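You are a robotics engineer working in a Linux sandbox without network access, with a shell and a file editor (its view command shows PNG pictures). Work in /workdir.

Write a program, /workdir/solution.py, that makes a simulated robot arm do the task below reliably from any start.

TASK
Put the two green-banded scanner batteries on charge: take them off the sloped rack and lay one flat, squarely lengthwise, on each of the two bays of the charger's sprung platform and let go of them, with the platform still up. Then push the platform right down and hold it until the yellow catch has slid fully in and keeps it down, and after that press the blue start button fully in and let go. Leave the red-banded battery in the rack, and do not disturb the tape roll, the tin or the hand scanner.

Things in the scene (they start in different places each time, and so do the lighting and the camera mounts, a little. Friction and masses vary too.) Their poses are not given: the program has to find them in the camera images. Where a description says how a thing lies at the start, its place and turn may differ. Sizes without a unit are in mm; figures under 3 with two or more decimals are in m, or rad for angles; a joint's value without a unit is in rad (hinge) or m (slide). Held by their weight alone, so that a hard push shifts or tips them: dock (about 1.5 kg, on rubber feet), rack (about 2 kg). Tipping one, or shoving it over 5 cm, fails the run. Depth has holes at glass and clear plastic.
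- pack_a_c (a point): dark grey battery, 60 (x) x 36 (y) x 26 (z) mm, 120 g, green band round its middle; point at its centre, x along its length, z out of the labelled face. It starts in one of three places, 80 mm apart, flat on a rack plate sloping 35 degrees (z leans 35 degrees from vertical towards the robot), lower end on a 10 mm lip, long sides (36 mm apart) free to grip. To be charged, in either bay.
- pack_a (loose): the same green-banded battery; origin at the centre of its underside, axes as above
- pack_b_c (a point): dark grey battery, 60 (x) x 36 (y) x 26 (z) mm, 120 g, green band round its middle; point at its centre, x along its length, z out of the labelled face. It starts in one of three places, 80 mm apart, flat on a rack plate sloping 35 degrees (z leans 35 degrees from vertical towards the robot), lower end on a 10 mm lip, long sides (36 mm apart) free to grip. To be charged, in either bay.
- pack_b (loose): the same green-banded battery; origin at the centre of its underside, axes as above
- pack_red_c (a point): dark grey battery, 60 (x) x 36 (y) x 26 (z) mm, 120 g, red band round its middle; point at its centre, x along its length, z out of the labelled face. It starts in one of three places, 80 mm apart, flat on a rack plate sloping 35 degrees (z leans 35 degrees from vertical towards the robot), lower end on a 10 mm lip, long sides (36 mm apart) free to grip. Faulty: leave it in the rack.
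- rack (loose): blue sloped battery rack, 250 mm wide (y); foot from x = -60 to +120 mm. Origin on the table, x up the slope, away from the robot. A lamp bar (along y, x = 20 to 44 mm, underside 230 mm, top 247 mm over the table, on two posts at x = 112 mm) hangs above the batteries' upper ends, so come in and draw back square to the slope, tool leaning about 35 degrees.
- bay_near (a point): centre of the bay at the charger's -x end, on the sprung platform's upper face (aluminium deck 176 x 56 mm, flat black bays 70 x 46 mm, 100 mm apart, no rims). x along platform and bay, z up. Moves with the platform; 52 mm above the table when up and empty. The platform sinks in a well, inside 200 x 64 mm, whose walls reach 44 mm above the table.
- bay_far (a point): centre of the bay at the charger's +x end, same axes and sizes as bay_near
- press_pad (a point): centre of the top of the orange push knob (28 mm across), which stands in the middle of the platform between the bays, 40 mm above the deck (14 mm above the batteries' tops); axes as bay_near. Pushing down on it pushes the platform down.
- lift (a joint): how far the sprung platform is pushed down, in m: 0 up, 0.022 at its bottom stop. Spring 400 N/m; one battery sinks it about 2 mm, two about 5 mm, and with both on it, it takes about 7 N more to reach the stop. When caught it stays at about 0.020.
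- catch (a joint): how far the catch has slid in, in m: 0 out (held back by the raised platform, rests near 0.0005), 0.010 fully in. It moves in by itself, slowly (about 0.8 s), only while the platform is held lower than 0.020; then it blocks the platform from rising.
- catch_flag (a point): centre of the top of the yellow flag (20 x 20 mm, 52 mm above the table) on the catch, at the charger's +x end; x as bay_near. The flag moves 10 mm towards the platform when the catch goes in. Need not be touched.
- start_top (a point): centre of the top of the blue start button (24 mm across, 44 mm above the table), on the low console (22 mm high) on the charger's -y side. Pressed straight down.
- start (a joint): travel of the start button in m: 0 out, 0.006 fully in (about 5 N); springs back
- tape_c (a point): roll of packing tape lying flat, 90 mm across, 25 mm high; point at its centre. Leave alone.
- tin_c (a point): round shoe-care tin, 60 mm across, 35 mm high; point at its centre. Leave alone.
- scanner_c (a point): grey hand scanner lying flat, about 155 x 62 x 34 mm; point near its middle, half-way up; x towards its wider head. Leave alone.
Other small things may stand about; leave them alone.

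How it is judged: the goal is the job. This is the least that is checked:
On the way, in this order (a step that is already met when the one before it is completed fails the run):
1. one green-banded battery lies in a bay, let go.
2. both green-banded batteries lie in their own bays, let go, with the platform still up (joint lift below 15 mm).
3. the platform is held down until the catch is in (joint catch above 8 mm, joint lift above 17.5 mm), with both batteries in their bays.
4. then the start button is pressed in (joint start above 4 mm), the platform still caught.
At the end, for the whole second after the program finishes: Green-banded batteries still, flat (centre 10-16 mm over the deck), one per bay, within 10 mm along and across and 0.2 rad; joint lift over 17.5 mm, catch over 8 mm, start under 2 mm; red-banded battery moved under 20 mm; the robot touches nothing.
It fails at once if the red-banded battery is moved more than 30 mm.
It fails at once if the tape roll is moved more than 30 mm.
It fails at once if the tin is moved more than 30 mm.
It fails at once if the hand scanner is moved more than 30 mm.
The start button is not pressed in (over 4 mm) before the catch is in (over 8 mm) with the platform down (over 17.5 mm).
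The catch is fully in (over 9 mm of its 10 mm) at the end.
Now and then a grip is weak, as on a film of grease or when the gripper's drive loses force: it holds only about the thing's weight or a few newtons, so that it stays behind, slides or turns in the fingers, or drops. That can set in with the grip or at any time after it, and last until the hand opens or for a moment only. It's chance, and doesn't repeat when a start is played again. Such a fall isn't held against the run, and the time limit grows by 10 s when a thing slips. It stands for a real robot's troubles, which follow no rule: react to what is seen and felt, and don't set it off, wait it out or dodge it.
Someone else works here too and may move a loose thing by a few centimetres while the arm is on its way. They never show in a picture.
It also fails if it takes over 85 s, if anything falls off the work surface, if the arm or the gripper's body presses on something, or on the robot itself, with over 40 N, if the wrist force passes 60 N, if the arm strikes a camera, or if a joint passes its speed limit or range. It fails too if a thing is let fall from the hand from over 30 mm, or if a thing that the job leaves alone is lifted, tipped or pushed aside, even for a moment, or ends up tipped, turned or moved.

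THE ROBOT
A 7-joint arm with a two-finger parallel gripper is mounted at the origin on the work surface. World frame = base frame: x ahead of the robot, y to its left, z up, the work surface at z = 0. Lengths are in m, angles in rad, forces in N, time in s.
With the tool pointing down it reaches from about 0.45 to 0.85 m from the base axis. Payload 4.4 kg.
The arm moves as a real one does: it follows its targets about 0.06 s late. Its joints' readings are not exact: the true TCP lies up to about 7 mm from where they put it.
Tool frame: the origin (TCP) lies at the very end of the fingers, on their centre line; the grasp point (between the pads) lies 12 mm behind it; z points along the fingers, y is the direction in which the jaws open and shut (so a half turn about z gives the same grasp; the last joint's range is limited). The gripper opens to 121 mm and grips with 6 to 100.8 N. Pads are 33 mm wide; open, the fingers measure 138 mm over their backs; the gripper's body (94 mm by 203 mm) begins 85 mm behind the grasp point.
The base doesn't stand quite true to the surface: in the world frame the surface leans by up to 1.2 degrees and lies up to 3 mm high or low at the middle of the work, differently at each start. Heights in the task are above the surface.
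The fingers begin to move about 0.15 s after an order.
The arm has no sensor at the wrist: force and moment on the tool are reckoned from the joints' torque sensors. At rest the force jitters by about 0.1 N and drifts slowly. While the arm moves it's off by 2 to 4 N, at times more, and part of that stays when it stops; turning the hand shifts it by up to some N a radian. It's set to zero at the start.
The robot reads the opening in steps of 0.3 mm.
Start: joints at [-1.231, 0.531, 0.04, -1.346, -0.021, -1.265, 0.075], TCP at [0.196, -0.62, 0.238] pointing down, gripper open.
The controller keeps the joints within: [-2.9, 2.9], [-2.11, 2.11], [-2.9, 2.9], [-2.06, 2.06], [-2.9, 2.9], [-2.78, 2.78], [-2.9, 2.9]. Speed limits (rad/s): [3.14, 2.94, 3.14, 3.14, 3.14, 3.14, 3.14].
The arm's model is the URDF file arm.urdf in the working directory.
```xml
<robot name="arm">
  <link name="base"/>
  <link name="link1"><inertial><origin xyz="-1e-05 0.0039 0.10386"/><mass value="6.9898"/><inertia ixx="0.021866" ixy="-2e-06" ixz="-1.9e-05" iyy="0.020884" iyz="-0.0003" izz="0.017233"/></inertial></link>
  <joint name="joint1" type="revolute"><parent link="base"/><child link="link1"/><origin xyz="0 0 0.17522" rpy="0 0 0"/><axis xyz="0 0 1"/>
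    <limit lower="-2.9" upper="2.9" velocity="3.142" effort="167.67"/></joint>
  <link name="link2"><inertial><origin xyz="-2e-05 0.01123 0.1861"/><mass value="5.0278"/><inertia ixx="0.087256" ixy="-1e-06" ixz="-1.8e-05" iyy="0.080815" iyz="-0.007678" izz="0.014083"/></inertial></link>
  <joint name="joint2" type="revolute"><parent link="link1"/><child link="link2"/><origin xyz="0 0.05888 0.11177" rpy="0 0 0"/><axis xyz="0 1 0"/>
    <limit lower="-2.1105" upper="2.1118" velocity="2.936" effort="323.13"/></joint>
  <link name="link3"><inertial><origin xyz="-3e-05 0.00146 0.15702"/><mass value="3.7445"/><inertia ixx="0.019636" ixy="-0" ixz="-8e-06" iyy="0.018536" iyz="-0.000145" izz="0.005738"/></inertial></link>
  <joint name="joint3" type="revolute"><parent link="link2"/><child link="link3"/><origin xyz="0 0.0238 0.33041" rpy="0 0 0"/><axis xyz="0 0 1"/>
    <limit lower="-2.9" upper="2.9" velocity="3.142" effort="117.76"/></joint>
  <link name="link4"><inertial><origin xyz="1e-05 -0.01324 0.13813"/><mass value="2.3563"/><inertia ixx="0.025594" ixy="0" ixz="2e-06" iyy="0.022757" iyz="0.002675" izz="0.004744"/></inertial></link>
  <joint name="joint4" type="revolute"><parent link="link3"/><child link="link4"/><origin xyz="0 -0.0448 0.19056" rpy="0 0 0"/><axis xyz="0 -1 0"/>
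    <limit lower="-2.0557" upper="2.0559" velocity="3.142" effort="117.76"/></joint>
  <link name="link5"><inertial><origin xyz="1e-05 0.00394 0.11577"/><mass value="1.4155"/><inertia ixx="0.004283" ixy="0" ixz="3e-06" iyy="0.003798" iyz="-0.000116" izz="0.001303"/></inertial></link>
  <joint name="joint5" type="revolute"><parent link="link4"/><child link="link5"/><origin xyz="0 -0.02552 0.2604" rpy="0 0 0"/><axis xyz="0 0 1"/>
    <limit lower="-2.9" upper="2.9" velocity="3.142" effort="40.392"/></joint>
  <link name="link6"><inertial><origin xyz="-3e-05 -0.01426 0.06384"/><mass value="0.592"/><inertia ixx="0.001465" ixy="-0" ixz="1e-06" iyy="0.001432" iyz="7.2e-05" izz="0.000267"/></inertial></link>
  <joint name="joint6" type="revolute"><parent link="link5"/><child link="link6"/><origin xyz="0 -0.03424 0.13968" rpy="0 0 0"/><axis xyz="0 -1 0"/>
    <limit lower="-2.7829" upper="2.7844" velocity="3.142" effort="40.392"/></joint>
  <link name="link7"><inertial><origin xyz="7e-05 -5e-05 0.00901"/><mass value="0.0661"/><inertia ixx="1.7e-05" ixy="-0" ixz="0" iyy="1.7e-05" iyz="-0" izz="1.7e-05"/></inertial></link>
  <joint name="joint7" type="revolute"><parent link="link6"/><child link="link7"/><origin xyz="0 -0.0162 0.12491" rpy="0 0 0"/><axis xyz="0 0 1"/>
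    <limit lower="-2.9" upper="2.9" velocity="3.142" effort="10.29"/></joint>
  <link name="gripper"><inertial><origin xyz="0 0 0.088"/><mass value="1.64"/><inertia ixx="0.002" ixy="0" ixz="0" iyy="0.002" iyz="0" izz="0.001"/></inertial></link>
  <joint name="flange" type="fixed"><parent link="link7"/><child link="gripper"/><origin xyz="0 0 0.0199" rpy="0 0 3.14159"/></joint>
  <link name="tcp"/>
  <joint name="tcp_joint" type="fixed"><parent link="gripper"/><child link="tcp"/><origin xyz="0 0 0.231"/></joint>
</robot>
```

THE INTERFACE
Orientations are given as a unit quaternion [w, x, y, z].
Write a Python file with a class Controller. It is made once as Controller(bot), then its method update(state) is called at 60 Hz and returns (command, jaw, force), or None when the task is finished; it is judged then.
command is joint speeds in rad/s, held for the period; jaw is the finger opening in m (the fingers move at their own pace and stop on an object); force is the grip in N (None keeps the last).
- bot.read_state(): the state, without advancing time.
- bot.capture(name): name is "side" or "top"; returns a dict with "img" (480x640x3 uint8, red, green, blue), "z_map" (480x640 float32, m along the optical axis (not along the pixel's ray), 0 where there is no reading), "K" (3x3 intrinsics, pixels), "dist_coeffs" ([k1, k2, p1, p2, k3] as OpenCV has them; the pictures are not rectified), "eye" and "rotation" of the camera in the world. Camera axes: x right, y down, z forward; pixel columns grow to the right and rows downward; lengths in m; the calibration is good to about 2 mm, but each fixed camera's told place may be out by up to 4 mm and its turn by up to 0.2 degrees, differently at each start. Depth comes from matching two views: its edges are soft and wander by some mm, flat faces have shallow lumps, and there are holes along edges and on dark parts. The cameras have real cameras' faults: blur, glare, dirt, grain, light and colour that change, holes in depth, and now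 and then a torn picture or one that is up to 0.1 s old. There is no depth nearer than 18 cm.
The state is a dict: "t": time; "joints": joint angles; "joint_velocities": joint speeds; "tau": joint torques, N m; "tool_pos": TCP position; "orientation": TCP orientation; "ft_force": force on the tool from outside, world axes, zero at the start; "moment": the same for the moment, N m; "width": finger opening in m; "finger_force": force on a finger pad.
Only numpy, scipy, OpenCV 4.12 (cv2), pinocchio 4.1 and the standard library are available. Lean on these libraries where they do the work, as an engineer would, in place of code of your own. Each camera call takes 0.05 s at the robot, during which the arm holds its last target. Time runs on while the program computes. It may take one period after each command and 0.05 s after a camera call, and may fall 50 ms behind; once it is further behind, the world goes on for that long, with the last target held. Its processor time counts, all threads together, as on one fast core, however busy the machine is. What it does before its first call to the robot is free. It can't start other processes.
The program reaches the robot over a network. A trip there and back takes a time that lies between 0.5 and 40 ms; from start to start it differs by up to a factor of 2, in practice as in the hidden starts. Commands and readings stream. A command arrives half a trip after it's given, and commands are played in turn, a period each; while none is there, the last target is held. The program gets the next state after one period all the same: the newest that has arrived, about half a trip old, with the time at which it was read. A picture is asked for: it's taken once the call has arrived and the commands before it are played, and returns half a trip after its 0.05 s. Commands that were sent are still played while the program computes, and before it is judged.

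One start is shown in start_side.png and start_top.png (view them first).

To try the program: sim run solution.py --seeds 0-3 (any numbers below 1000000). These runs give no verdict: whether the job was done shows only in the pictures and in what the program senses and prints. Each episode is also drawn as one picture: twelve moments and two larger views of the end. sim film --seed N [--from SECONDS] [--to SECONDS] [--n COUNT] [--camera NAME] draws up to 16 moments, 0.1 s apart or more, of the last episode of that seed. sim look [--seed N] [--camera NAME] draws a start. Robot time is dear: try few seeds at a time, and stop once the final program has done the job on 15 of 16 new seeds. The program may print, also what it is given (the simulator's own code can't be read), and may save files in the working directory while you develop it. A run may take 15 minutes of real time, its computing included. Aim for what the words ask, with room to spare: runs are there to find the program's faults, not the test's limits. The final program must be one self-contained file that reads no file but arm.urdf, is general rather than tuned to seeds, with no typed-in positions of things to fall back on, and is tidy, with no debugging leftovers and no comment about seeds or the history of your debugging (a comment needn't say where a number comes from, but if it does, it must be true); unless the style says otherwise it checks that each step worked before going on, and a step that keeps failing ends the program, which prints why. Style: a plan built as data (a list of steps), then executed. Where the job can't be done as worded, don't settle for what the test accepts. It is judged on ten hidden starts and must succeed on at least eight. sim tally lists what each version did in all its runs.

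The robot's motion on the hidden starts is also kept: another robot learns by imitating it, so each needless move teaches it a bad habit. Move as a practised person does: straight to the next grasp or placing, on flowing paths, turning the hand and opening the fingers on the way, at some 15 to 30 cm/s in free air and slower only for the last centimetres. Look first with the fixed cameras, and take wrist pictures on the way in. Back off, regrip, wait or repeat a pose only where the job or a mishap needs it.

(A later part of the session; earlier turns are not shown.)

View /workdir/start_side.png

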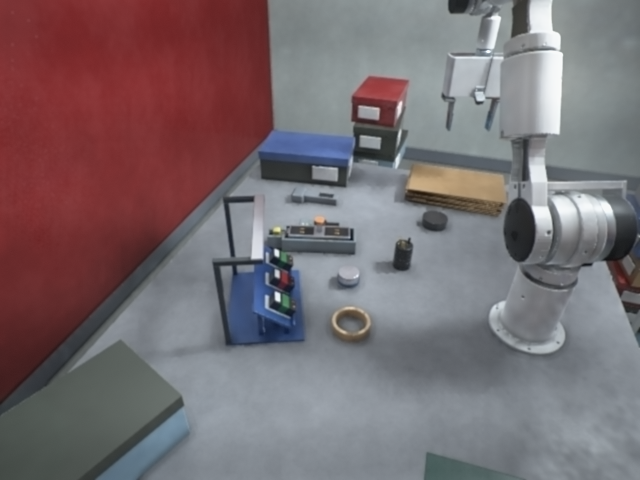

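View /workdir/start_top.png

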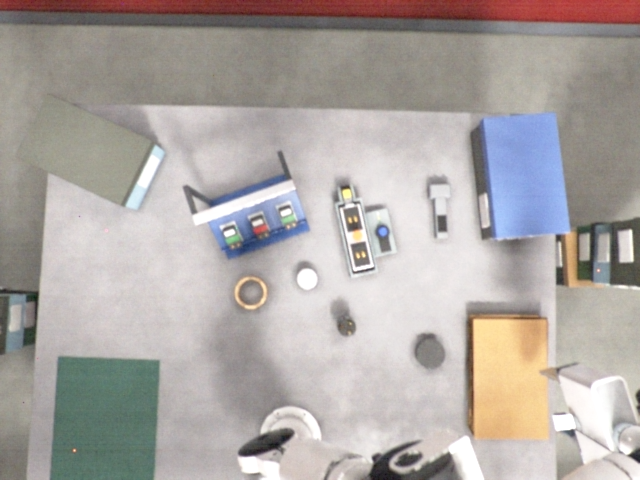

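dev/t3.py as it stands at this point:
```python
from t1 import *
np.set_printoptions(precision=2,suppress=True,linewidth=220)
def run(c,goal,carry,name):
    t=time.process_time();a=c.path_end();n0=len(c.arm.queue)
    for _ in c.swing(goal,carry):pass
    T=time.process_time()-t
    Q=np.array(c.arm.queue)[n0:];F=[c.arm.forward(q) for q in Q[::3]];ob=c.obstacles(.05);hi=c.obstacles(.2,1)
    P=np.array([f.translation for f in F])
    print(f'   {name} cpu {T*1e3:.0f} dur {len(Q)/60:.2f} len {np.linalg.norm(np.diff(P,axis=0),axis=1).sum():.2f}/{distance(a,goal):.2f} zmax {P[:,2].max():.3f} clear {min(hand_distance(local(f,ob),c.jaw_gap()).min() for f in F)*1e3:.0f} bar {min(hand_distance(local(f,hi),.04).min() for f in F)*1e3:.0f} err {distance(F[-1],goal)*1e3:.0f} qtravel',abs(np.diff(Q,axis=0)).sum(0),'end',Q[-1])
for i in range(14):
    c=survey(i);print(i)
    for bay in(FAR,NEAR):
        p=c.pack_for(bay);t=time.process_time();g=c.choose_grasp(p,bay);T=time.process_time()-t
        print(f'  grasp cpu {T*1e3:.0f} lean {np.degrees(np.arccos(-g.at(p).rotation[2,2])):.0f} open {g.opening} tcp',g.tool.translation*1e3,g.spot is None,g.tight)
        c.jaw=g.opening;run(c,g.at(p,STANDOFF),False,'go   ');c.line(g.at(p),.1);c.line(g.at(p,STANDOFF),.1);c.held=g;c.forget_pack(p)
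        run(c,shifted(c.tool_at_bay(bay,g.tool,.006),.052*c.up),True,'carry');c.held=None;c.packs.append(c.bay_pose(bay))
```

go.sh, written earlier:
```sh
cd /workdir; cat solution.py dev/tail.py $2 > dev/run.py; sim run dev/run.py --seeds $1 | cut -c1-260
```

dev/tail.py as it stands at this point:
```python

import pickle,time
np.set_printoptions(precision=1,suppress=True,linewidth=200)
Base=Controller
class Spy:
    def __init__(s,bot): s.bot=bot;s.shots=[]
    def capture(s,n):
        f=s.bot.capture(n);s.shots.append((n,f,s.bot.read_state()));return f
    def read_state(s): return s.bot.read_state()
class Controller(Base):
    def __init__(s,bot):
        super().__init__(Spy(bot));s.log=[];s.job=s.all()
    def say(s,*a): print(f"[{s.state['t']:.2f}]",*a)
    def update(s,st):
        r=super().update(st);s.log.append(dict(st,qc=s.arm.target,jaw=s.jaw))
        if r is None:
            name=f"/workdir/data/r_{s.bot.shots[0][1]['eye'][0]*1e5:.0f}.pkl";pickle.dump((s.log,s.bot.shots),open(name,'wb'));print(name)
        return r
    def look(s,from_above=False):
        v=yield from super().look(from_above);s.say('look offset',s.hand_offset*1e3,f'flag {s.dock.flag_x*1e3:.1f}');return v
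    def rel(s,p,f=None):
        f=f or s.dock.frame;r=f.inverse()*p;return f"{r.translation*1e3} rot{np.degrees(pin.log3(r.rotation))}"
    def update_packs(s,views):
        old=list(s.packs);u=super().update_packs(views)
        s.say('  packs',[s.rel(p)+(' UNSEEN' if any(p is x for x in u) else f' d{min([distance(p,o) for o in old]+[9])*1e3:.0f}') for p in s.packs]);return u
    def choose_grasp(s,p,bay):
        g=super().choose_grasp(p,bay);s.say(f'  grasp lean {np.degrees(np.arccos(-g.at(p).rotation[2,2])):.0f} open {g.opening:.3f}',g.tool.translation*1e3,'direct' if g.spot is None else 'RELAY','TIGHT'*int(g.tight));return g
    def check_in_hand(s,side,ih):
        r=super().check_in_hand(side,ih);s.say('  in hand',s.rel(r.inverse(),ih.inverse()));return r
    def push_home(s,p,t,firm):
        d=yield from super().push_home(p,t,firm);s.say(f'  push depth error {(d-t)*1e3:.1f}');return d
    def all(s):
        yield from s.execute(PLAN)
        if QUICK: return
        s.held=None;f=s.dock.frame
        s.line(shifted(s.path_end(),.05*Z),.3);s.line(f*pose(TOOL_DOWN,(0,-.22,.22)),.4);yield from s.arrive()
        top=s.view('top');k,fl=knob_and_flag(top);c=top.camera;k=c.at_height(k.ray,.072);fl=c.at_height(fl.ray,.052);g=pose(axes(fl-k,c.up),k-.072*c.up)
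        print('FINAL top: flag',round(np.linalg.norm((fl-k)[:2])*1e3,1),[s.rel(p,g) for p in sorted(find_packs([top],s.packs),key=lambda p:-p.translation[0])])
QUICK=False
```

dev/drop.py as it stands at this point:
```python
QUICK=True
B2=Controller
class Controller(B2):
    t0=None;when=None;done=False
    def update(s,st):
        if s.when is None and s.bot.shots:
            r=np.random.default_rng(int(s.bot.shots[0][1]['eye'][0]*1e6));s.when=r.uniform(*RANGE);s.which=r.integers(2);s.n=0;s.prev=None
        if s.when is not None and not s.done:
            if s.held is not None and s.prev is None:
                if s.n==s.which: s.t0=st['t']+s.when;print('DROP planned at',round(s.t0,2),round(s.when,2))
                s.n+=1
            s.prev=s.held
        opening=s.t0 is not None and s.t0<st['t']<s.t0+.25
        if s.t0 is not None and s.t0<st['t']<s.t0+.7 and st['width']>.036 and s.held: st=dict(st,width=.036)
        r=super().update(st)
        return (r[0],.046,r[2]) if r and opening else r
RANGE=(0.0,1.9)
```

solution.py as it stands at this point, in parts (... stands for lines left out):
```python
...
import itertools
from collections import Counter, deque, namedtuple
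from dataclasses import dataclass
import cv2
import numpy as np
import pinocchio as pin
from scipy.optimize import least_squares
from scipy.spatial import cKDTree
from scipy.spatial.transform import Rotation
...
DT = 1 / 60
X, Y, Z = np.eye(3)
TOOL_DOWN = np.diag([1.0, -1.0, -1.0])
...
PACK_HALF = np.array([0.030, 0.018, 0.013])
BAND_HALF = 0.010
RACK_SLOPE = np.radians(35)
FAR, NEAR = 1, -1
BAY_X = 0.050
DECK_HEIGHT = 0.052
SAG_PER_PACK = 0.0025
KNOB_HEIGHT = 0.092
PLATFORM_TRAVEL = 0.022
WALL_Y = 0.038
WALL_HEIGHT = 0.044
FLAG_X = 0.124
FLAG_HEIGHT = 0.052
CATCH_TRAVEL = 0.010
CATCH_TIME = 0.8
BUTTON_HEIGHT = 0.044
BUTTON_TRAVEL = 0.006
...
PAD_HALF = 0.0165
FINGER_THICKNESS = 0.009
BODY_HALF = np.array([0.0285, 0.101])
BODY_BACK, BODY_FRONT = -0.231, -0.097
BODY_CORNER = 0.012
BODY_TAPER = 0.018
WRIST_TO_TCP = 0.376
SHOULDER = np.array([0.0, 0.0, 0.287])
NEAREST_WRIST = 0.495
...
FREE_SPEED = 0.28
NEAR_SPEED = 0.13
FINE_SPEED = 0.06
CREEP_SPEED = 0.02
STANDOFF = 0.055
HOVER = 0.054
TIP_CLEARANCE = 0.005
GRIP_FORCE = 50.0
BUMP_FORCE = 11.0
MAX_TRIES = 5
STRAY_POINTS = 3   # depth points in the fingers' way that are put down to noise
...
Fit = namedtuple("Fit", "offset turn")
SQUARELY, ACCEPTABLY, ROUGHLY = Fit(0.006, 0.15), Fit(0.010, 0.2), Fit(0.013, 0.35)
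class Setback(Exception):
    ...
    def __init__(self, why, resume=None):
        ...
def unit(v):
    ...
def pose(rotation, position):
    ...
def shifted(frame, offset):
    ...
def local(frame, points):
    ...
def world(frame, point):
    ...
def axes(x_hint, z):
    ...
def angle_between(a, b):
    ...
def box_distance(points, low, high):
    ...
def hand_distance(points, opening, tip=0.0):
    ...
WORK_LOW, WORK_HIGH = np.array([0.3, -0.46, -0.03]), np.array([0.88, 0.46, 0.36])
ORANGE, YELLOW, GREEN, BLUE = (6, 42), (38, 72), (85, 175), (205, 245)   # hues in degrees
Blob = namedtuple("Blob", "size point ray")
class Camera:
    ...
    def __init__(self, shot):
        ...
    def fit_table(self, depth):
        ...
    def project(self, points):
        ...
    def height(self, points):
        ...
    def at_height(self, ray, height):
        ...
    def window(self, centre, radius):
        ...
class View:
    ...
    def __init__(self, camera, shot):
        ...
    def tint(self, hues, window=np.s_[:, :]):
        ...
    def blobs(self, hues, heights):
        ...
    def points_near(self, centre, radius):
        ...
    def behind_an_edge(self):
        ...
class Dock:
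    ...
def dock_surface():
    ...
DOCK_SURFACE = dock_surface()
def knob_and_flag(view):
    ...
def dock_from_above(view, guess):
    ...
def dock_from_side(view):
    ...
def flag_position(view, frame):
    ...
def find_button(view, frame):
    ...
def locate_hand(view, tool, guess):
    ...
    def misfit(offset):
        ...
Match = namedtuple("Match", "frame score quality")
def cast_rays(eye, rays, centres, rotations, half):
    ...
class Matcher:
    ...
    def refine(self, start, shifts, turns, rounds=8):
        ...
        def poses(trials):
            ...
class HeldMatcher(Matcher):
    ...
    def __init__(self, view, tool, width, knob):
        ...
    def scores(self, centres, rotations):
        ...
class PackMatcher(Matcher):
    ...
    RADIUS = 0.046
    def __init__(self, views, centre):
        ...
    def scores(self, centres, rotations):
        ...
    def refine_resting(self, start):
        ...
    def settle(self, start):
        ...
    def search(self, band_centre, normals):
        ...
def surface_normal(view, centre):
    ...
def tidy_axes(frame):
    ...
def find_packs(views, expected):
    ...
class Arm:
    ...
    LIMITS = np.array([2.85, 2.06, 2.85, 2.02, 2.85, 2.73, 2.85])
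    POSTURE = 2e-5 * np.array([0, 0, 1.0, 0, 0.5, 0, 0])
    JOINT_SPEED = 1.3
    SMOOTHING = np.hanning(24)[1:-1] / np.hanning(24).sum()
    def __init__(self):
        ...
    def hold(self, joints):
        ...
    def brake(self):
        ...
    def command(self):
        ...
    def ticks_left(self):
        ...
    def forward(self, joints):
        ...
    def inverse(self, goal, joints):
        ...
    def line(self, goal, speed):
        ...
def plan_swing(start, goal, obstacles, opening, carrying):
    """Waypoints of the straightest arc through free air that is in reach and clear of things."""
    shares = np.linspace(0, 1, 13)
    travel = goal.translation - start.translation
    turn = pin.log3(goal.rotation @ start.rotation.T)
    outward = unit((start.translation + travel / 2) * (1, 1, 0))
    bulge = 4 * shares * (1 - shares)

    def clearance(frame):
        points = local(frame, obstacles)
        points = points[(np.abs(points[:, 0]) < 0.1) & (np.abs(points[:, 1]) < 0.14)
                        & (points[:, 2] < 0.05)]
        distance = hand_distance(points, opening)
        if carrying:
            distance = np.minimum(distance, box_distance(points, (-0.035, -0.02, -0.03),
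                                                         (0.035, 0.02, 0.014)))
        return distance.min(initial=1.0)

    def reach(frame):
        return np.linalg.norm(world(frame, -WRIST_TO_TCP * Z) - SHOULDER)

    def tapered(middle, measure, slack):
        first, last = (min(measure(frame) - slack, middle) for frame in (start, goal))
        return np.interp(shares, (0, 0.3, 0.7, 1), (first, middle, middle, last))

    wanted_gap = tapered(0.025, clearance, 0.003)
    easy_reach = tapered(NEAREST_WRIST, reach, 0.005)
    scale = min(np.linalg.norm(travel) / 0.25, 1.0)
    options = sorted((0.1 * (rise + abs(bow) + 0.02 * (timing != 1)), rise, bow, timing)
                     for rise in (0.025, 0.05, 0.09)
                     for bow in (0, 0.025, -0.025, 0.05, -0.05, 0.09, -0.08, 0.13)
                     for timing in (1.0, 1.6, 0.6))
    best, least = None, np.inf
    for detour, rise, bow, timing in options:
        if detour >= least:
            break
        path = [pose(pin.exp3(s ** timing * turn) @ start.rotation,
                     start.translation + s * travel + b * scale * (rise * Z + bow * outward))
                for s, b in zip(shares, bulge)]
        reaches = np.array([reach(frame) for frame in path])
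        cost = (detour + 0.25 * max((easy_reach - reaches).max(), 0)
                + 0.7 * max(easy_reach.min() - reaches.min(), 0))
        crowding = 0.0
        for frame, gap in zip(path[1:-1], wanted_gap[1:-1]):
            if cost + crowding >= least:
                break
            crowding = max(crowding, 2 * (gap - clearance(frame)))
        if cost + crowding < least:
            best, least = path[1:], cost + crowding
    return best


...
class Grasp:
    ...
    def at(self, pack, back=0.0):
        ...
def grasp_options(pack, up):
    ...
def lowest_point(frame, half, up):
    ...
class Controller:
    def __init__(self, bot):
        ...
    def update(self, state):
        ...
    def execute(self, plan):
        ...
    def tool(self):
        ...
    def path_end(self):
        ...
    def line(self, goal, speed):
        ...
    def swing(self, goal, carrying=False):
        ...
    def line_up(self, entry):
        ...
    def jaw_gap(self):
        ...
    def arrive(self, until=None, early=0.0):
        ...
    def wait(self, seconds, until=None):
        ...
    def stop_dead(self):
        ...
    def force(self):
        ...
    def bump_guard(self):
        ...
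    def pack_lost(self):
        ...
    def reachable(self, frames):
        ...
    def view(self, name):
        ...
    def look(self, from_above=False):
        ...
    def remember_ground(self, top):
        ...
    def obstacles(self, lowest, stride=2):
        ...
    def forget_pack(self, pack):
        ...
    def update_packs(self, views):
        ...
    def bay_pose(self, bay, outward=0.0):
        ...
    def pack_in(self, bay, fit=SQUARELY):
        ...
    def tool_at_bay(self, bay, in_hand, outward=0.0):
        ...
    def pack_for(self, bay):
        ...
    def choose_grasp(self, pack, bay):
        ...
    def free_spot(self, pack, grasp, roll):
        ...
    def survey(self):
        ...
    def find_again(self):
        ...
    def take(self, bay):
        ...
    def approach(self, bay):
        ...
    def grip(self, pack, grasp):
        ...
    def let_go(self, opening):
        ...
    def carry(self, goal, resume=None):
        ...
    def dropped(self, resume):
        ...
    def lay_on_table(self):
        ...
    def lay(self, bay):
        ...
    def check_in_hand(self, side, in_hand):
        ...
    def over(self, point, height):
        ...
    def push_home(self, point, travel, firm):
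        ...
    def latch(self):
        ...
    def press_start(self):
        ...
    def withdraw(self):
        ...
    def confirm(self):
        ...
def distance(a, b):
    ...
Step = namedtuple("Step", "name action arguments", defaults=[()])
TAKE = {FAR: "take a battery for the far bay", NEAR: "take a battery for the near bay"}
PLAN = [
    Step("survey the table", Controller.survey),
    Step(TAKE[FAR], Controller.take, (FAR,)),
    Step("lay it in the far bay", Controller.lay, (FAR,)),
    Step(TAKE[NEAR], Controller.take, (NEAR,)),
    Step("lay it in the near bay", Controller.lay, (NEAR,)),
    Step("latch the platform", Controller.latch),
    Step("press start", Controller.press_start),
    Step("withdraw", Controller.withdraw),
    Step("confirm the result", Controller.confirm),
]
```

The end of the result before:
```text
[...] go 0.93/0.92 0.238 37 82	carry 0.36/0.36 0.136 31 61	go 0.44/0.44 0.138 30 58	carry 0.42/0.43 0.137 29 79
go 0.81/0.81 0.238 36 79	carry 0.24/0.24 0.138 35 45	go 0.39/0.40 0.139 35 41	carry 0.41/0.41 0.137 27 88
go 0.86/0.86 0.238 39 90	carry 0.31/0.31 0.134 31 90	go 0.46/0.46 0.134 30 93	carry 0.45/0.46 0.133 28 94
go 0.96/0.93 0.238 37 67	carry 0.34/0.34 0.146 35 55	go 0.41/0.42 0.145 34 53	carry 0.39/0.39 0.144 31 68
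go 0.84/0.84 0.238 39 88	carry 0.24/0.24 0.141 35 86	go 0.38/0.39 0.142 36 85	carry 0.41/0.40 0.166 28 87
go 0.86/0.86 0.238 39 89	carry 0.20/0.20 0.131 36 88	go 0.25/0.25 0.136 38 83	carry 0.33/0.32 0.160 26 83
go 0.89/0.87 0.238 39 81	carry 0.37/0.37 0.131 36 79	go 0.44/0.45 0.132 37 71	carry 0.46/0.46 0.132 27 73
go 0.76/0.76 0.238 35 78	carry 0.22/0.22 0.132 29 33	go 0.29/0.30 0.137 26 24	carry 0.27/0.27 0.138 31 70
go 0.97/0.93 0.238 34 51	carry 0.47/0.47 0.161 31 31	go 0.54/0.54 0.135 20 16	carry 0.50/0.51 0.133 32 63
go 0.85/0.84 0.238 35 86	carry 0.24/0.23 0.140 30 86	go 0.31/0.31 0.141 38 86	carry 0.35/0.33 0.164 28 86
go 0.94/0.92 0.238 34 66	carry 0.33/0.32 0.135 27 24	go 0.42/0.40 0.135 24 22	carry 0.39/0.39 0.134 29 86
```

```bash
cd /workdir; python3 - <<'E'
s=open('solution.py').read()
def rep(a,b):
    global s
    assert s.count(a)==1,(s.count(a),a)
    s=s.replace(a,b)
rep('''        points = points[(np.abs(points[:, 0]) < 0.1) & (np.abs(points[:, 1]) < 0.14)
                        & (points[:, 2] < 0.05)]
        distance = hand_distance(points, opening)
        if carrying:
            distance = np.minimum(distance, box_distance(points, (-0.035, -0.02, -0.03),
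                                                         (0.035, 0.02, 0.014)))
        return distance.min(initial=1.0)
''','''        near = (np.abs(points[:, 0]) < 0.11) & (np.abs(points[:, 1]) < 0.15) & (points[:, 2] < 0.05)
        gaps = hand_distance(points[near], opening)
        if carrying:
            gaps = np.minimum(gaps, box_distance(points[near], (-0.035, -0.02, -0.03), (0.035, 0.02, 0.014)))
        return (gaps - berth[near]).min(initial=1.0)
''')
rep('''    bulge = 4 * shares * (1 - shares)
''','''    bulge = 4 * shares * (1 - shares)
    berth = 0.012 * (obstacles[:, 2] > 0.18)   # extra room for the lamp bar
''')
open('solution.py','w').write(s)
E
export OMP_NUM_THREADS=1; python3 dev/t3.py > /tmp/o; grep -v grasp /tmp/o | awk 'NF>5{print $1,$7,$9,$11,$13}' | paste - - - - | tail -5
sed -i 's/^RANGE=.*/RANGE=(0,1)/; s/s.when=r.uniform(\*RANGE)/s.when=r.uniform(-.1,.35) if r.random()<.45 else r.uniform(1.3,2.5)/' dev/drop.py
time bash dev/go.sh 20,26-32 dev/drop.py | grep -v "look offset"
```

```text
go 0.89/0.87 0.238 39 81	carry 0.37/0.37 0.131 36 79	go 0.44/0.45 0.132 37 71	carry 0.46/0.46 0.132 27 73
go 0.76/0.76 0.238 35 78	carry 0.23/0.22 0.132 29 46	go 0.30/0.30 0.137 33 41	carry 0.27/0.27 0.138 31 70
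go 0.97/0.93 0.238 34 51	carry 0.46/0.47 0.136 25 43	go 0.57/0.54 0.200 38 38	carry 0.50/0.51 0.133 32 63
go 0.85/0.84 0.238 35 86	carry 0.24/0.23 0.140 30 86	go 0.31/0.31 0.141 38 86	carry 0.35/0.33 0.164 28 86
go 0.94/0.92 0.238 34 66	carry 0.34/0.32 0.135 25 40	go 0.43/0.40 0.160 31 32	carry 0.39/0.39 0.134 29 86
seed 20: ran (28.46 s, 0.25 s of it while the program computed)
  peaks (forces smoothed over 0.04 s; joint_speed as a share of its limit): {'wrist_N': 26.22, 'joint_speed': 0.39}; upsets: ['dock was moved 26 mm at 1.8 s']
  printed:
    [0.02]   grasp lean 30 open 0.066 [ 0.   0.  -6.6] direct 
    [3.78]   packs ['[176.9 257.1  77.6] rot[  9.3 -34.2  29.5] d1', '[212.6 183.1  78. ] rot[  8.  -34.4  25.3] d2']
    DROP planned at 5.19 0.32
    5.8 s, lay it in the far bay: the battery slipped out of the fingers
    [6.53]   packs ['[177.5 255.1  77.2] rot[  9.  -34.2  28.6] d1', '[113.7 124.8  11.8] rot[-0.  -0.  32.9] d160']
    [6.53]   grasp lean 1 open 0.066 [ 0.  0. -8.] direct 
    [7.42]   packs ['[176.2 255.2  78.2] rot[  8.4 -34.3  26.8] d3', '[113.7 122.9  11. ] rot[-0.   0.  30.6] d2']
    [9.97]   in hand [4.1 0.  0. ] rot[0. 0. 0.]
    [10.96]   grasp lean 30 open 0.066 [ 0.   0.  -6.6] direct 
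    [12.83]   packs ['[-22.9 -46.7  63.3] rot[  -0.     0.  -111.8] d3', '[ 146.2 -274.4   78.6] rot[-26.6 -27.9 -84.5] d3']
    12.8 s, take a battery for the near bay: the other battery does not lie square in its bay
    [12.83]   grasp lean 1 open 0.066 [ 0.  0. -8.] direct 
    [14.47]   packs ['[176.6 256.   77.2] rot[  8.7 -34.   27.4] d1', '[54.1  1.8 64.4] rot[-0.   0.3  3.6] d2']
    [14.47]   grasp lean 30 open 0.066 [ 0.   0.  -6.6] direct 
    [16.05]   packs ['[176.8 255.7  78.4] rot[  8.5 -34.3  26.9] d1', '[52.2  2.6 62.8] rot[-0.  -0.   5.3] d2']
    [19.34]   in hand [0.8 0.  0. ] rot[0. 0. 0.]
    [21.31]   packs ['[-52.2   0.1  58.6] rot[-0.  -0.   2.5] d2', '[53.   1.1 60.7] rot[0.  0.  7.2] d2']
    [22.79]   push depth error 0.8
    [25.88]   push depth error 1.3
    [27.05]   packs ['[52.6  2.1 47.5] rot[-0.  -0.   7.6] d13', '[-48.9  -0.2  45.4] rot[ 0.  0. -4.] d13']
    Batteries on charge after 27.1 s.
    /workdir/data/r_45164.pkl
seed 26: ran (45.95 s, 0.67 s of it while the program computed)
  peaks (forces smoothed over 0.04 s; joint_speed as a share of its limit): {'wrist_N': 25.7, 'joint_speed': 0.43}
  printed:
    [0.01]   grasp lean 30 open 0.066 [ 0.   0.  -6.6] direct 
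    [3.88]   packs ['[205.7 413.   76.4] rot[  0.3 -35.    1.1] d1', '[205.2 334.3  76.8] rot[ -0.2 -35.   -0.7] d1']
    DROP planned at 6.35 1.31
    6.9 s, lay it in the far bay: the battery slipped out of the fingers
    [7.53]   packs ['[202.4 416.1  75.8] rot[  0.3 -34.8   0.8] d2', '[83.1 61.4 12.7] rot[ 0.1  0.2 13.2] d378']
    [7.53]   grasp lean 20 open 0.090 [ 0.   0.  -2.4] RELAY TIGHT
    [9.66]   packs ['[208.8 414.5  76.3] rot[  1.2 -34.8   3.6] d1', '[89.4 61.5 11.4] rot[ 0.1  0.2 13.3] d2']
    10.8 s, take a battery for the far bay: the hand met something on the way in
    [11.38]   grasp lean 20 open 0.090 [ 0.   0.  -2.4] RELAY TIGHT
    [12.12]   packs ['[214.2 410.6  76.2] rot[  0.9 -34.8   2.7] d0', '[88.4 59.1 12.5] rot[ 0.1  0.2 16.9] d1']
    13.2 s, take a battery for the far bay: the hand met something on the way in
    [13.80]   grasp lean 30 open 0.090 [0.  0.  0.2] RELAY TIGHT
    [14.58]   packs ['[213.5 410.8  76.3] rot[  0.8 -34.8   2.5] d1', '[88.1 59.9 12.3] rot[ 0.1  0.2 14.3] d1']
    16.1 s, take a battery for the far bay: the hand met something on the way in
    [16.70]   grasp lean 20 open 0.090 [ 0.   0.  -2.4] RELAY TIGHT
    [17.44]   packs ['[213.8 410.9  76.5] rot[ -0.  -34.8  -0.2] d1', '[84.9 60.1 12.2] rot[0.1 0.2 6.7] d1']
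    23.0 s, take a battery for the far bay: the battery lay awkwardly and was put down for a new grip
    [24.18]   packs ['[212.9 410.3  76.4] rot[  0.4 -34.8   1.2] d1', '[ 93.4 120.8  11.3] rot[ 0.1  0.2 13.1] d321']
    [24.18]   grasp lean 0 open 0.066 [ 0.  0. -8.] direct 
    [26.25]   packs ['[212.7 410.4  76.7] rot[  0.6 -34.8   1.6] d0', '[ 94.  119.4  11.7] rot[ 0.1  0.2 14.9] d2']
    [28.78]   in hand [1.9 0.  0. ] rot[0. 0. 0.]
    [29.78]   grasp lean 35 open 0.066 [ 0.  0. -8.] direct 
    [32.22]   packs ['[207.4 413.5  76.7] rot[  0.7 -35.    2.3] d1', '[50.8  1.3 61.5] rot[ 0.  -0.  -0.6] d2']
    [36.10]   in hand [0.4 0.  0. ] rot[0. 0. 0.]
    [38.08]   packs ['[51.2  0.6 59.6] rot[0.  0.  0.5] d2', '[-47.3  -1.   58.6] rot[-0.   0.  -7.3] d2']
    [39.60]   push depth error 0.9
    [42.73]   push depth error 1.0
    [43.93]   packs ['[52.4  0.6 45.7] rot[-0.  -0.   0.5] d14', '[-48.7   5.1  35.7] rot[-89.5   1.1  -1. ] d24']
    43.9 s, confirm the result: a battery has left its bay
    [44.08]   packs ['[53.4 -0.2 44.5] rot[ 0. -0. -6.] d2', '[-46.3   3.8  36.9] rot[85.  -7.2 -2. ] d4']
    44.1 s, confirm the result: a battery has left its bay
    [44.23]   packs ['[50.2  0.7 44.5] rot[-0.   0.  -0.4] d3', '[-48.    4.4  37.9] rot[-89.1   1.6  -0.8] d2']
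    44.2 s, confirm the result: a battery has left its bay
    [44.38]   packs ['[51.8  1.3 44.3] rot[-0.  -0.  -5.9] d2', '[-48.1   2.5  36.5] rot[86.   0.9 -4.9] d2']
    44.4 s, confirm the result: a battery has left its bay
    [44.52]   packs ['[52.1  0.5 44.2] rot[ 0.   0.  -0.2] d1', '[-47.5   1.   41.3] rot[-0.  0. -4.] d5']
    Batteries on charge after 44.5 s.
    /workdir/data/r_47659.pkl
seed 27: stopped at 14.07 s: the force at the wrist passed 60 N (14.07 s, 0.76 s of it while the program computed)
  peaks (forces smoothed over 0.04 s; joint_speed as a share of its limit): {'wrist_N': 61.84, 'joint_speed': 0.46}; upsets: ['dock was moved 32 mm at 1.9 s']
  printed:
    [0.01]   grasp lean 26 open 0.066 [ 0.   0.  -5.1] direct 
    [3.88]   packs ['[ 56.3 411.8  77.1] rot[  3.8 -34.9  12.2] d0', '[ 89.7 256.1  76.2] rot[  4.1 -34.8  12.9] d0']
    DROP planned at 6.51 1.54
    [7.03]   in hand [0. 0. 0.] rot[0. 0. 0.]
    7.1 s, lay it in the far bay: the battery slipped out of the fingers
    [7.89]   packs ['[ 53.7 410.4  76.3] rot[  3.7 -34.9  12.3] d1', '[51.2 -1.7 55.9] rot[-83.2   0.1  -5.1] d413']
    [7.89]   grasp lean 53 open 0.090 [0.  1.3 0. ] RELAY TIGHT
    [9.24]   packs ['[ 51.  411.7  76. ] rot[  4.  -34.9  13.2] d1', '[53.2 -1.7 57.9] rot[-72.3   0.9  -0.6] d3']
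    [9.24]   grasp lean 27 open 0.070 [0.  1.3 0. ] RELAY TIGHT
    9.2 s, take a battery for the far bay: the battery has been moved
    [9.24]   grasp lean 27 open 0.070 [0.  1.3 0. ] RELAY TIGHT
seed 28: ran (2.02 s)
  peaks (forces smoothed over 0.04 s; joint_speed as a share of its limit): {'wrist_N': 0.06, 'joint_speed': 0.0}
  printed:
    0.0 s, survey the table: the charger is not seen
    0.2 s, survey the table: the charger is not seen
    0.3 s, survey the table: the charger is not seen
    0.4 s, survey the table: the charger is not seen
    0.6 s, survey the table: the charger is not seen
    Giving up: 'survey the table' failed 5 times.
    /workdir/data/r_45320.pkl
seed 29: ran (27.16 s, 0.3 s of it while the program computed)
  peaks (forces smoothed over 0.04 s; joint_speed as a share of its limit): {'wrist_N': 26.72, 'joint_speed': 0.44}
  printed:
    [0.02]   grasp lean 20 open 0.066 [ 0.   0.  -3.7] direct 
    [3.38]   packs ['[ 63.4 320.2  76.7] rot[  6.1 -34.6  19.4] d1', '[118.6 171.1  76.5] rot[  6.6 -34.6  21. ] d0']
    [6.12]   in hand [ 3.6  0.  -0. ] rot[0. 0. 0.]
    [7.10]   grasp lean 20 open 0.066 [ 0.   0.  -3.7] direct 
    [9.18]   packs ['[ 63.  320.6  77.4] rot[  5.8 -34.7  18.5] d1', '[49.4 -0.2 62.7] rot[-0.   0.  -3.1] d2']
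    DROP planned at 12.24 2.0
    [12.46]   in hand [2.3 0.  0. ] rot[0. 0. 0.]
    12.8 s, lay it in the near bay: the battery slipped out of the fingers
    [13.74]   packs ['[-54.6   5.3  57.2] rot[-0.1 -0.1  0.7] d106', '[48.2  0.6 57.4] rot[-0.1 -0.1  2.3] d6']
    [14.51]   packs ['[-56.5   5.   56.8] rot[-0. -0.  2.] d1', '[47.7  0.9 58.1] rot[-0.   0.  -1.8] d1']
    [14.66]   packs ['[-57.9   5.5  58.3] rot[0.  0.  0.7] d2', '[48.  -0.3 58.3] rot[-0.   0.  -1.8] d0']
    14.7 s, latch the platform: a battery does not lie square in its bay
    [14.66]   grasp lean 1 open 0.066 [ 0.  0. -8.] direct 
    [15.48]   packs ['[49.8  1.8 57.8] rot[-0.1 -0.1 -0.6] d2', '[-56.7   4.6  57.9] rot[-0.1 -0.1  3.3] d2']
    [17.70]   in hand [1.3 0.  0. ] rot[0. 0. 0.]
    [19.77]   packs ['[-55.6   3.6  60.4] rot[ 0.   0.  -1.5] d4', '[47.8  2.1 59.1] rot[0.  0.  0.2] d2']
    [21.38]   push depth error 1.9
    [24.56]   push depth error 2.0
    [25.75]   packs ['[-53.1   2.4  45.5] rot[-0.  -0.   2.9] d15', '[50.   1.4 45.4] rot[ 0.   0.  -4.5] d14']
    Batteries on charge after 25.8 s.
    /workdir/data/r_46817.pkl
seed 30: stopped at 39.53 s: the program stopped with an error, or used up its computing time (39.53 s, 0.88 s of it while the program computed)
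  peaks (forces smoothed over 0.04 s; joint_speed as a share of its limit): {'wrist_N': 3.13, 'joint_speed': 0.44}
  printed:
    Traceback (most recent call last):
      File "/workdir/dev/run.py", line 1302, in update
        r=super().update(st)
      File "/workdir/dev/run.py", line 1265, in update
        name=f"/workdir/data/r_{s.bot.shots[0][1]['eye'][0]*1e5:.0f}.pkl";pickle.dump((s.log,s.bot.shots),open(name,'wb'));print(name)
                                                                          ~~~~~~~~~~~^^^^^^^^^^^^^^^^^^^^^^^^^^^^^^^^^^^^^
    OSError: [Errno 27] File too large
    [0.02]   grasp lean 26 open 0.066 [ 0.   0.  -5.1] direct 
    [3.96]   packs ['[ 52.7 414.8  77. ] rot[ -0.4 -35.   -1.2] d1', '[ 50.5 334.2  76.7] rot[ -0.2 -35.   -0.8] d1']
    [7.29]   in hand [2.5 0.  0. ] rot[0. 0. 0.]
    [8.28]   grasp lean 31 open 0.066 [ 0.   0.  -6.6] direct 
    [10.73]   packs ['[ 53.3 414.8  76.7] rot[ -0.3 -35.   -1. ] d1', '[51.9 -1.  63. ] rot[ 0.   0.  -1.5] d2']
    DROP planned at 13.51 1.69
    14.1 s, lay it in the near bay: the battery slipped out of the fingers
    [14.68]   packs ['[52.7 -2.2 63. ] rot[ 0.1 -0.  -1.7] UNSEEN']
    [16.35]   packs ['[50.6 -1.  63.6] rot[ 0.  -0.  -2.5] d2', '[-34.3  59.5  11.6] rot[-0.  -0.   4.4] d118']
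    [16.35]   grasp lean 6 open 0.090 [ 0.   0.  -6.6] RELAY TIGHT
    [18.58]   packs ['[52.2 -1.7 63.6] rot[ 0.1 -0.  -1.4] d1', '[-33.8  58.9  11.7] rot[ 0.1 -0.   4.2] UNSEEN']
    [18.71]   packs ['[52.2 -1.1 63.1] rot[ 0.1 -0.   2.9] d1', '[-33.3  59.5  11.7] rot[ 0.1 -0.   3.8] UNSEEN']
    [18.83]   packs ['[52.  -0.9 63.9] rot[ 0.1 -0.   0.6] d1', '[-33.3  58.8  11.7] rot[ 0.1 -0.   3.9] UNSEEN']
    18.8 s, take a battery for the near bay: the battery is not where it was
    [19.26]   packs ['[52.7 -1.9 63.5] rot[ 0.1 -0.  -0.3] d2']
    [21.15]   packs ['[51.8  1.5 63.5] rot[-0.   0.  -1.8] d2', '[-35.5  61.1  11.3] rot[-0.  -0.  -0.3] d118']
    [21.15]   grasp lean 1 open 0.090 [ 0.  0. -8.] RELAY TIGHT
    [23.33]   packs ['[52.5 -0.5 63.5] rot[ 0.1 -0.   0.6] d1', '[-34.9  59.4  11.4] rot[ 0.1 -0.   0.3] UNSEEN']
    [23.45]   packs ['[52.  0. 63.] rot[ 0.1 -0.  -1.4] d1', '[-34.2  59.7  11.4] rot[ 0.1 -0.  -0.5] UNSEEN']
    [23.57]   packs ['[51.8 -1.6 63.6] rot[ 0.1 -0.  -1.5] d2', '[-34.7  59.7  11.4] rot[ 0.1 -0.  -0.5] UNSEEN']
    23.6 s, take a battery for the near bay: the battery is not where it was
    [24.00]   packs ['[51.6 -1.1 62.8] rot[ 0.1 -0.   1.9] d1']
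    [26.34]   packs ['[51.4  0.5 62.7] rot[ 0.  -0.   0.9] d1', '[-35.2  60.1  11.6] rot[0.  0.  5.2] d117']
    [26.34]   grasp lean 11 open 0.090 [ 0.   0.  -5.1] RELAY TIGHT
    [28.68]   packs ['[50.  -1.1 62.9] rot[ 0.1 -0.  -1. ] d1', '[-37.4  58.6  11.7] rot[ 0.1 -0.   5.8] UNSEEN']
    [28.79]   packs ['[50.  -1.7 64. ] rot[ 0.1 -0.   0.4] d1', '[-36.1  59.8  11.7] rot[ 0.1 -0.   4.8] UNSEEN']
    [28.92]   packs ['[50.9 -1.8 63.3] rot[ 0.1 -0.   6.3] d1', '[-38.1  54.6  11.7] rot[ 0.1 -0.   7.7] UNSEEN']
    28.9 s, take a battery for the near bay: the battery is not where it was
    [29.34]   packs ['[50.6 -0.5 61.9] rot[ 0.1 -0.   1.9] d2']
    [31.80]   packs ['[52.5  1.2 62.9] rot[0.  0.  3.5] d1', '[-35.5  59.6  12.3] rot[-0.  -0.   5.8] d117']
    [31.80]   grasp lean 11 open 0.090 [ 0.   0.  -5.1] RELAY TIGHT
    [34.11]   packs ['[51.9  0.3 63.7] rot[0.  0.  3.3] d1', '[-35.5  59.6  12.3] rot[-0.  -0.   5.8] UNSEEN']
    [34.23]   packs ['[51.7  0.6 64.1] rot[ 0.  -0.   5.2] d1', '[-35.5  59.6  12.3] rot[-0.  -0.   5.8] UNSEEN']
    [34.35]   packs ['[52.   0.6 64. ] rot[-0.  -0.   0.7] d0', '[-35.5  59.6  12.3] rot[-0.  -0.   5.8] UNSEEN']
    34.4 s, take a battery for the near bay: the battery is not where it was
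    [34.77]   packs ['[52.3  0.8 63.1] rot[-0.  -0.   2.6] d1']
    [37.23]   packs ['[52.2  1.2 63.6] rot[ 0.  -0.  -1.2] d1', '[-34.3  59.5  12.6] rot[0.  0.  9.4] d116']
    [37.23]   grasp lean 16 open 0.090 [ 0.   0.  -3.7] RELAY TIGHT
    [39.28]   packs ['[52.5 -1.2 63. ] rot[ 0.1 -0.  -0.2] d1', '[-33.3  59.8  12.7] rot[ 0.1 -0.   8.6] UNSEEN']
    [39.41]   packs ['[52.1 -2.5 63. ] rot[ 0.1 -0.   3.1] d0', '[-34.2  58.4  12.7] rot[ 0.1 -0.   8.8] UNSEEN']
    [39.53]   packs ['[52.7 -1.7 63.3] rot[ 0.1 -0.   0.2] d1', '[-32.8  58.8  12.7] rot[ 0.1 -0.   8.4] UNSEEN']
    39.5 s, take a battery for the near bay: the battery is not where it was
    Giving up: 'take a battery for the near bay' failed 5 times.
seed 31: stopped at 8.72 s: the arm or the gripper's body pressed on something with over 40 N (8.72 s, 0.16 s of it while the program computed)
  peaks (forces smoothed over 0.04 s; joint_speed as a share of its limit): {'wrist_N': 51.06, 'joint_speed': 0.41}; upsets: ['dock was moved 18 mm at 2.1 s']
  printed:
    [0.02]   grasp lean 31 open 0.066 [ 0.   0.  -6.6] direct 
    [3.87]   packs ['[132.6 300.6  75.3] rot[  4.5 -34.8  14.3] d1', '[150.3 222.3  75.2] rot[  3.9 -34.9  12.3] d1']
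    DROP planned at 6.55 1.55
    6.9 s: the battery has turned in the fingers
    [6.89]   in hand [ 9.7 -2.9 -5.1] rot[  0. -76.   0.]
    7.1 s, lay it in the far bay: the battery slipped out of the fingers
seed 32: ran (37.57 s, 0.33 s of it while the program computed)
  peaks (forces smoothed over 0.04 s; joint_speed as a share of its limit): {'wrist_N': 22.93, 'joint_speed': 0.46}
  printed:
    [0.02]   grasp lean 30 open 0.066 [ 0.   0.  -6.6] direct 
    [4.03]   packs ['[ -5.4 439.2  77.4] rot[  9.7 -34.1  30.9] d1', '[ 80.6 303.2  77.8] rot[  9.9 -34.   31.4] d1']
    [7.25]   in hand [0.4 0.  0. ] rot[0. 0. 0.]
    [8.22]   grasp lean 30 open 0.066 [ 0.   0.  -6.6] direct 
    [10.64]   packs ['[ -6.1 439.2  77.3] rot[  9.7 -34.1  30.9] d1', '[51.8 -1.4 61.9] rot[-0.  -0.   0.2] d1']
    DROP planned at 13.27 1.54
    13.8 s, lay it in the near bay: the battery slipped out of the fingers
    [14.59]   packs ['[46.4  0.7 61.2] rot[0.  0.1 0.6] d1', '[-30.5 159.1  16.5] rot[-83.2  -7.5   8.4] d182']
    [14.59]   grasp lean 42 open 0.090 [0.  3.5 0. ] RELAY TIGHT
    [16.94]   packs ['[-17.8 159.2  15.7] rot[-80.5  -8.4   8.3] d1', '[58.5  2.1 62. ] rot[0.  0.1 3.2] d2']
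    23.5 s, take a battery for the near bay: the battery lay awkwardly and was put down for a new grip
    [24.70]   packs ['[  2.4 142.5  11.2] rot[0.  0.1 9.5] d159', '[58.7 -0.  60.9] rot[0.  0.1 0.6] d2']
    [24.70]   grasp lean 0 open 0.066 [ 0.  0. -8.] direct 
    [25.82]   packs ['[  4.  143.4  11.8] rot[0.  0.1 7.9] d2', '[58.5 -0.1 61.8] rot[0.  0.1 0.8] d1']
    [28.64]   in hand [-1.6  0.   0. ] rot[0. 0. 0.]
    [30.64]   packs ['[-51.8   2.   60.6] rot[ 0.   0.  -1.5] d2', '[50.9  2.  58.4] rot[-0.  -0.   0.3] d4']
    [32.04]   push depth error -0.3
    [35.01]   push depth error -0.2
    [36.18]   packs ['[-50.    2.   46.5] rot[-0.   0.  -0.9] d14', '[53.4  0.8 45. ] rot[ 0. -0. -1.] d14']
    Batteries on charge after 36.2 s.
    /workdir/data/r_44838.pkl
seed 20 drawn, picture: /workdir/pics/film_42_20.png
seed 26 drawn, picture: /workdir/pics/film_42_26.png
seed 27 drawn, picture: /workdir/pics/film_42_27.png
seed 28 drawn, picture: /workdir/pics/film_42_28.png
seed 29 drawn, picture: /workdir/pics/film_42_29.png
seed 30 drawn, picture: /workdir/pics/film_42_30.png
seed 31 drawn, picture: /workdir/pics/film_42_31.png
seed 32 drawn, picture: /workdir/pics/film_42_32.png
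8 run

real	5m8.392s
user	0m0.090s
sys	0m0.065s
```

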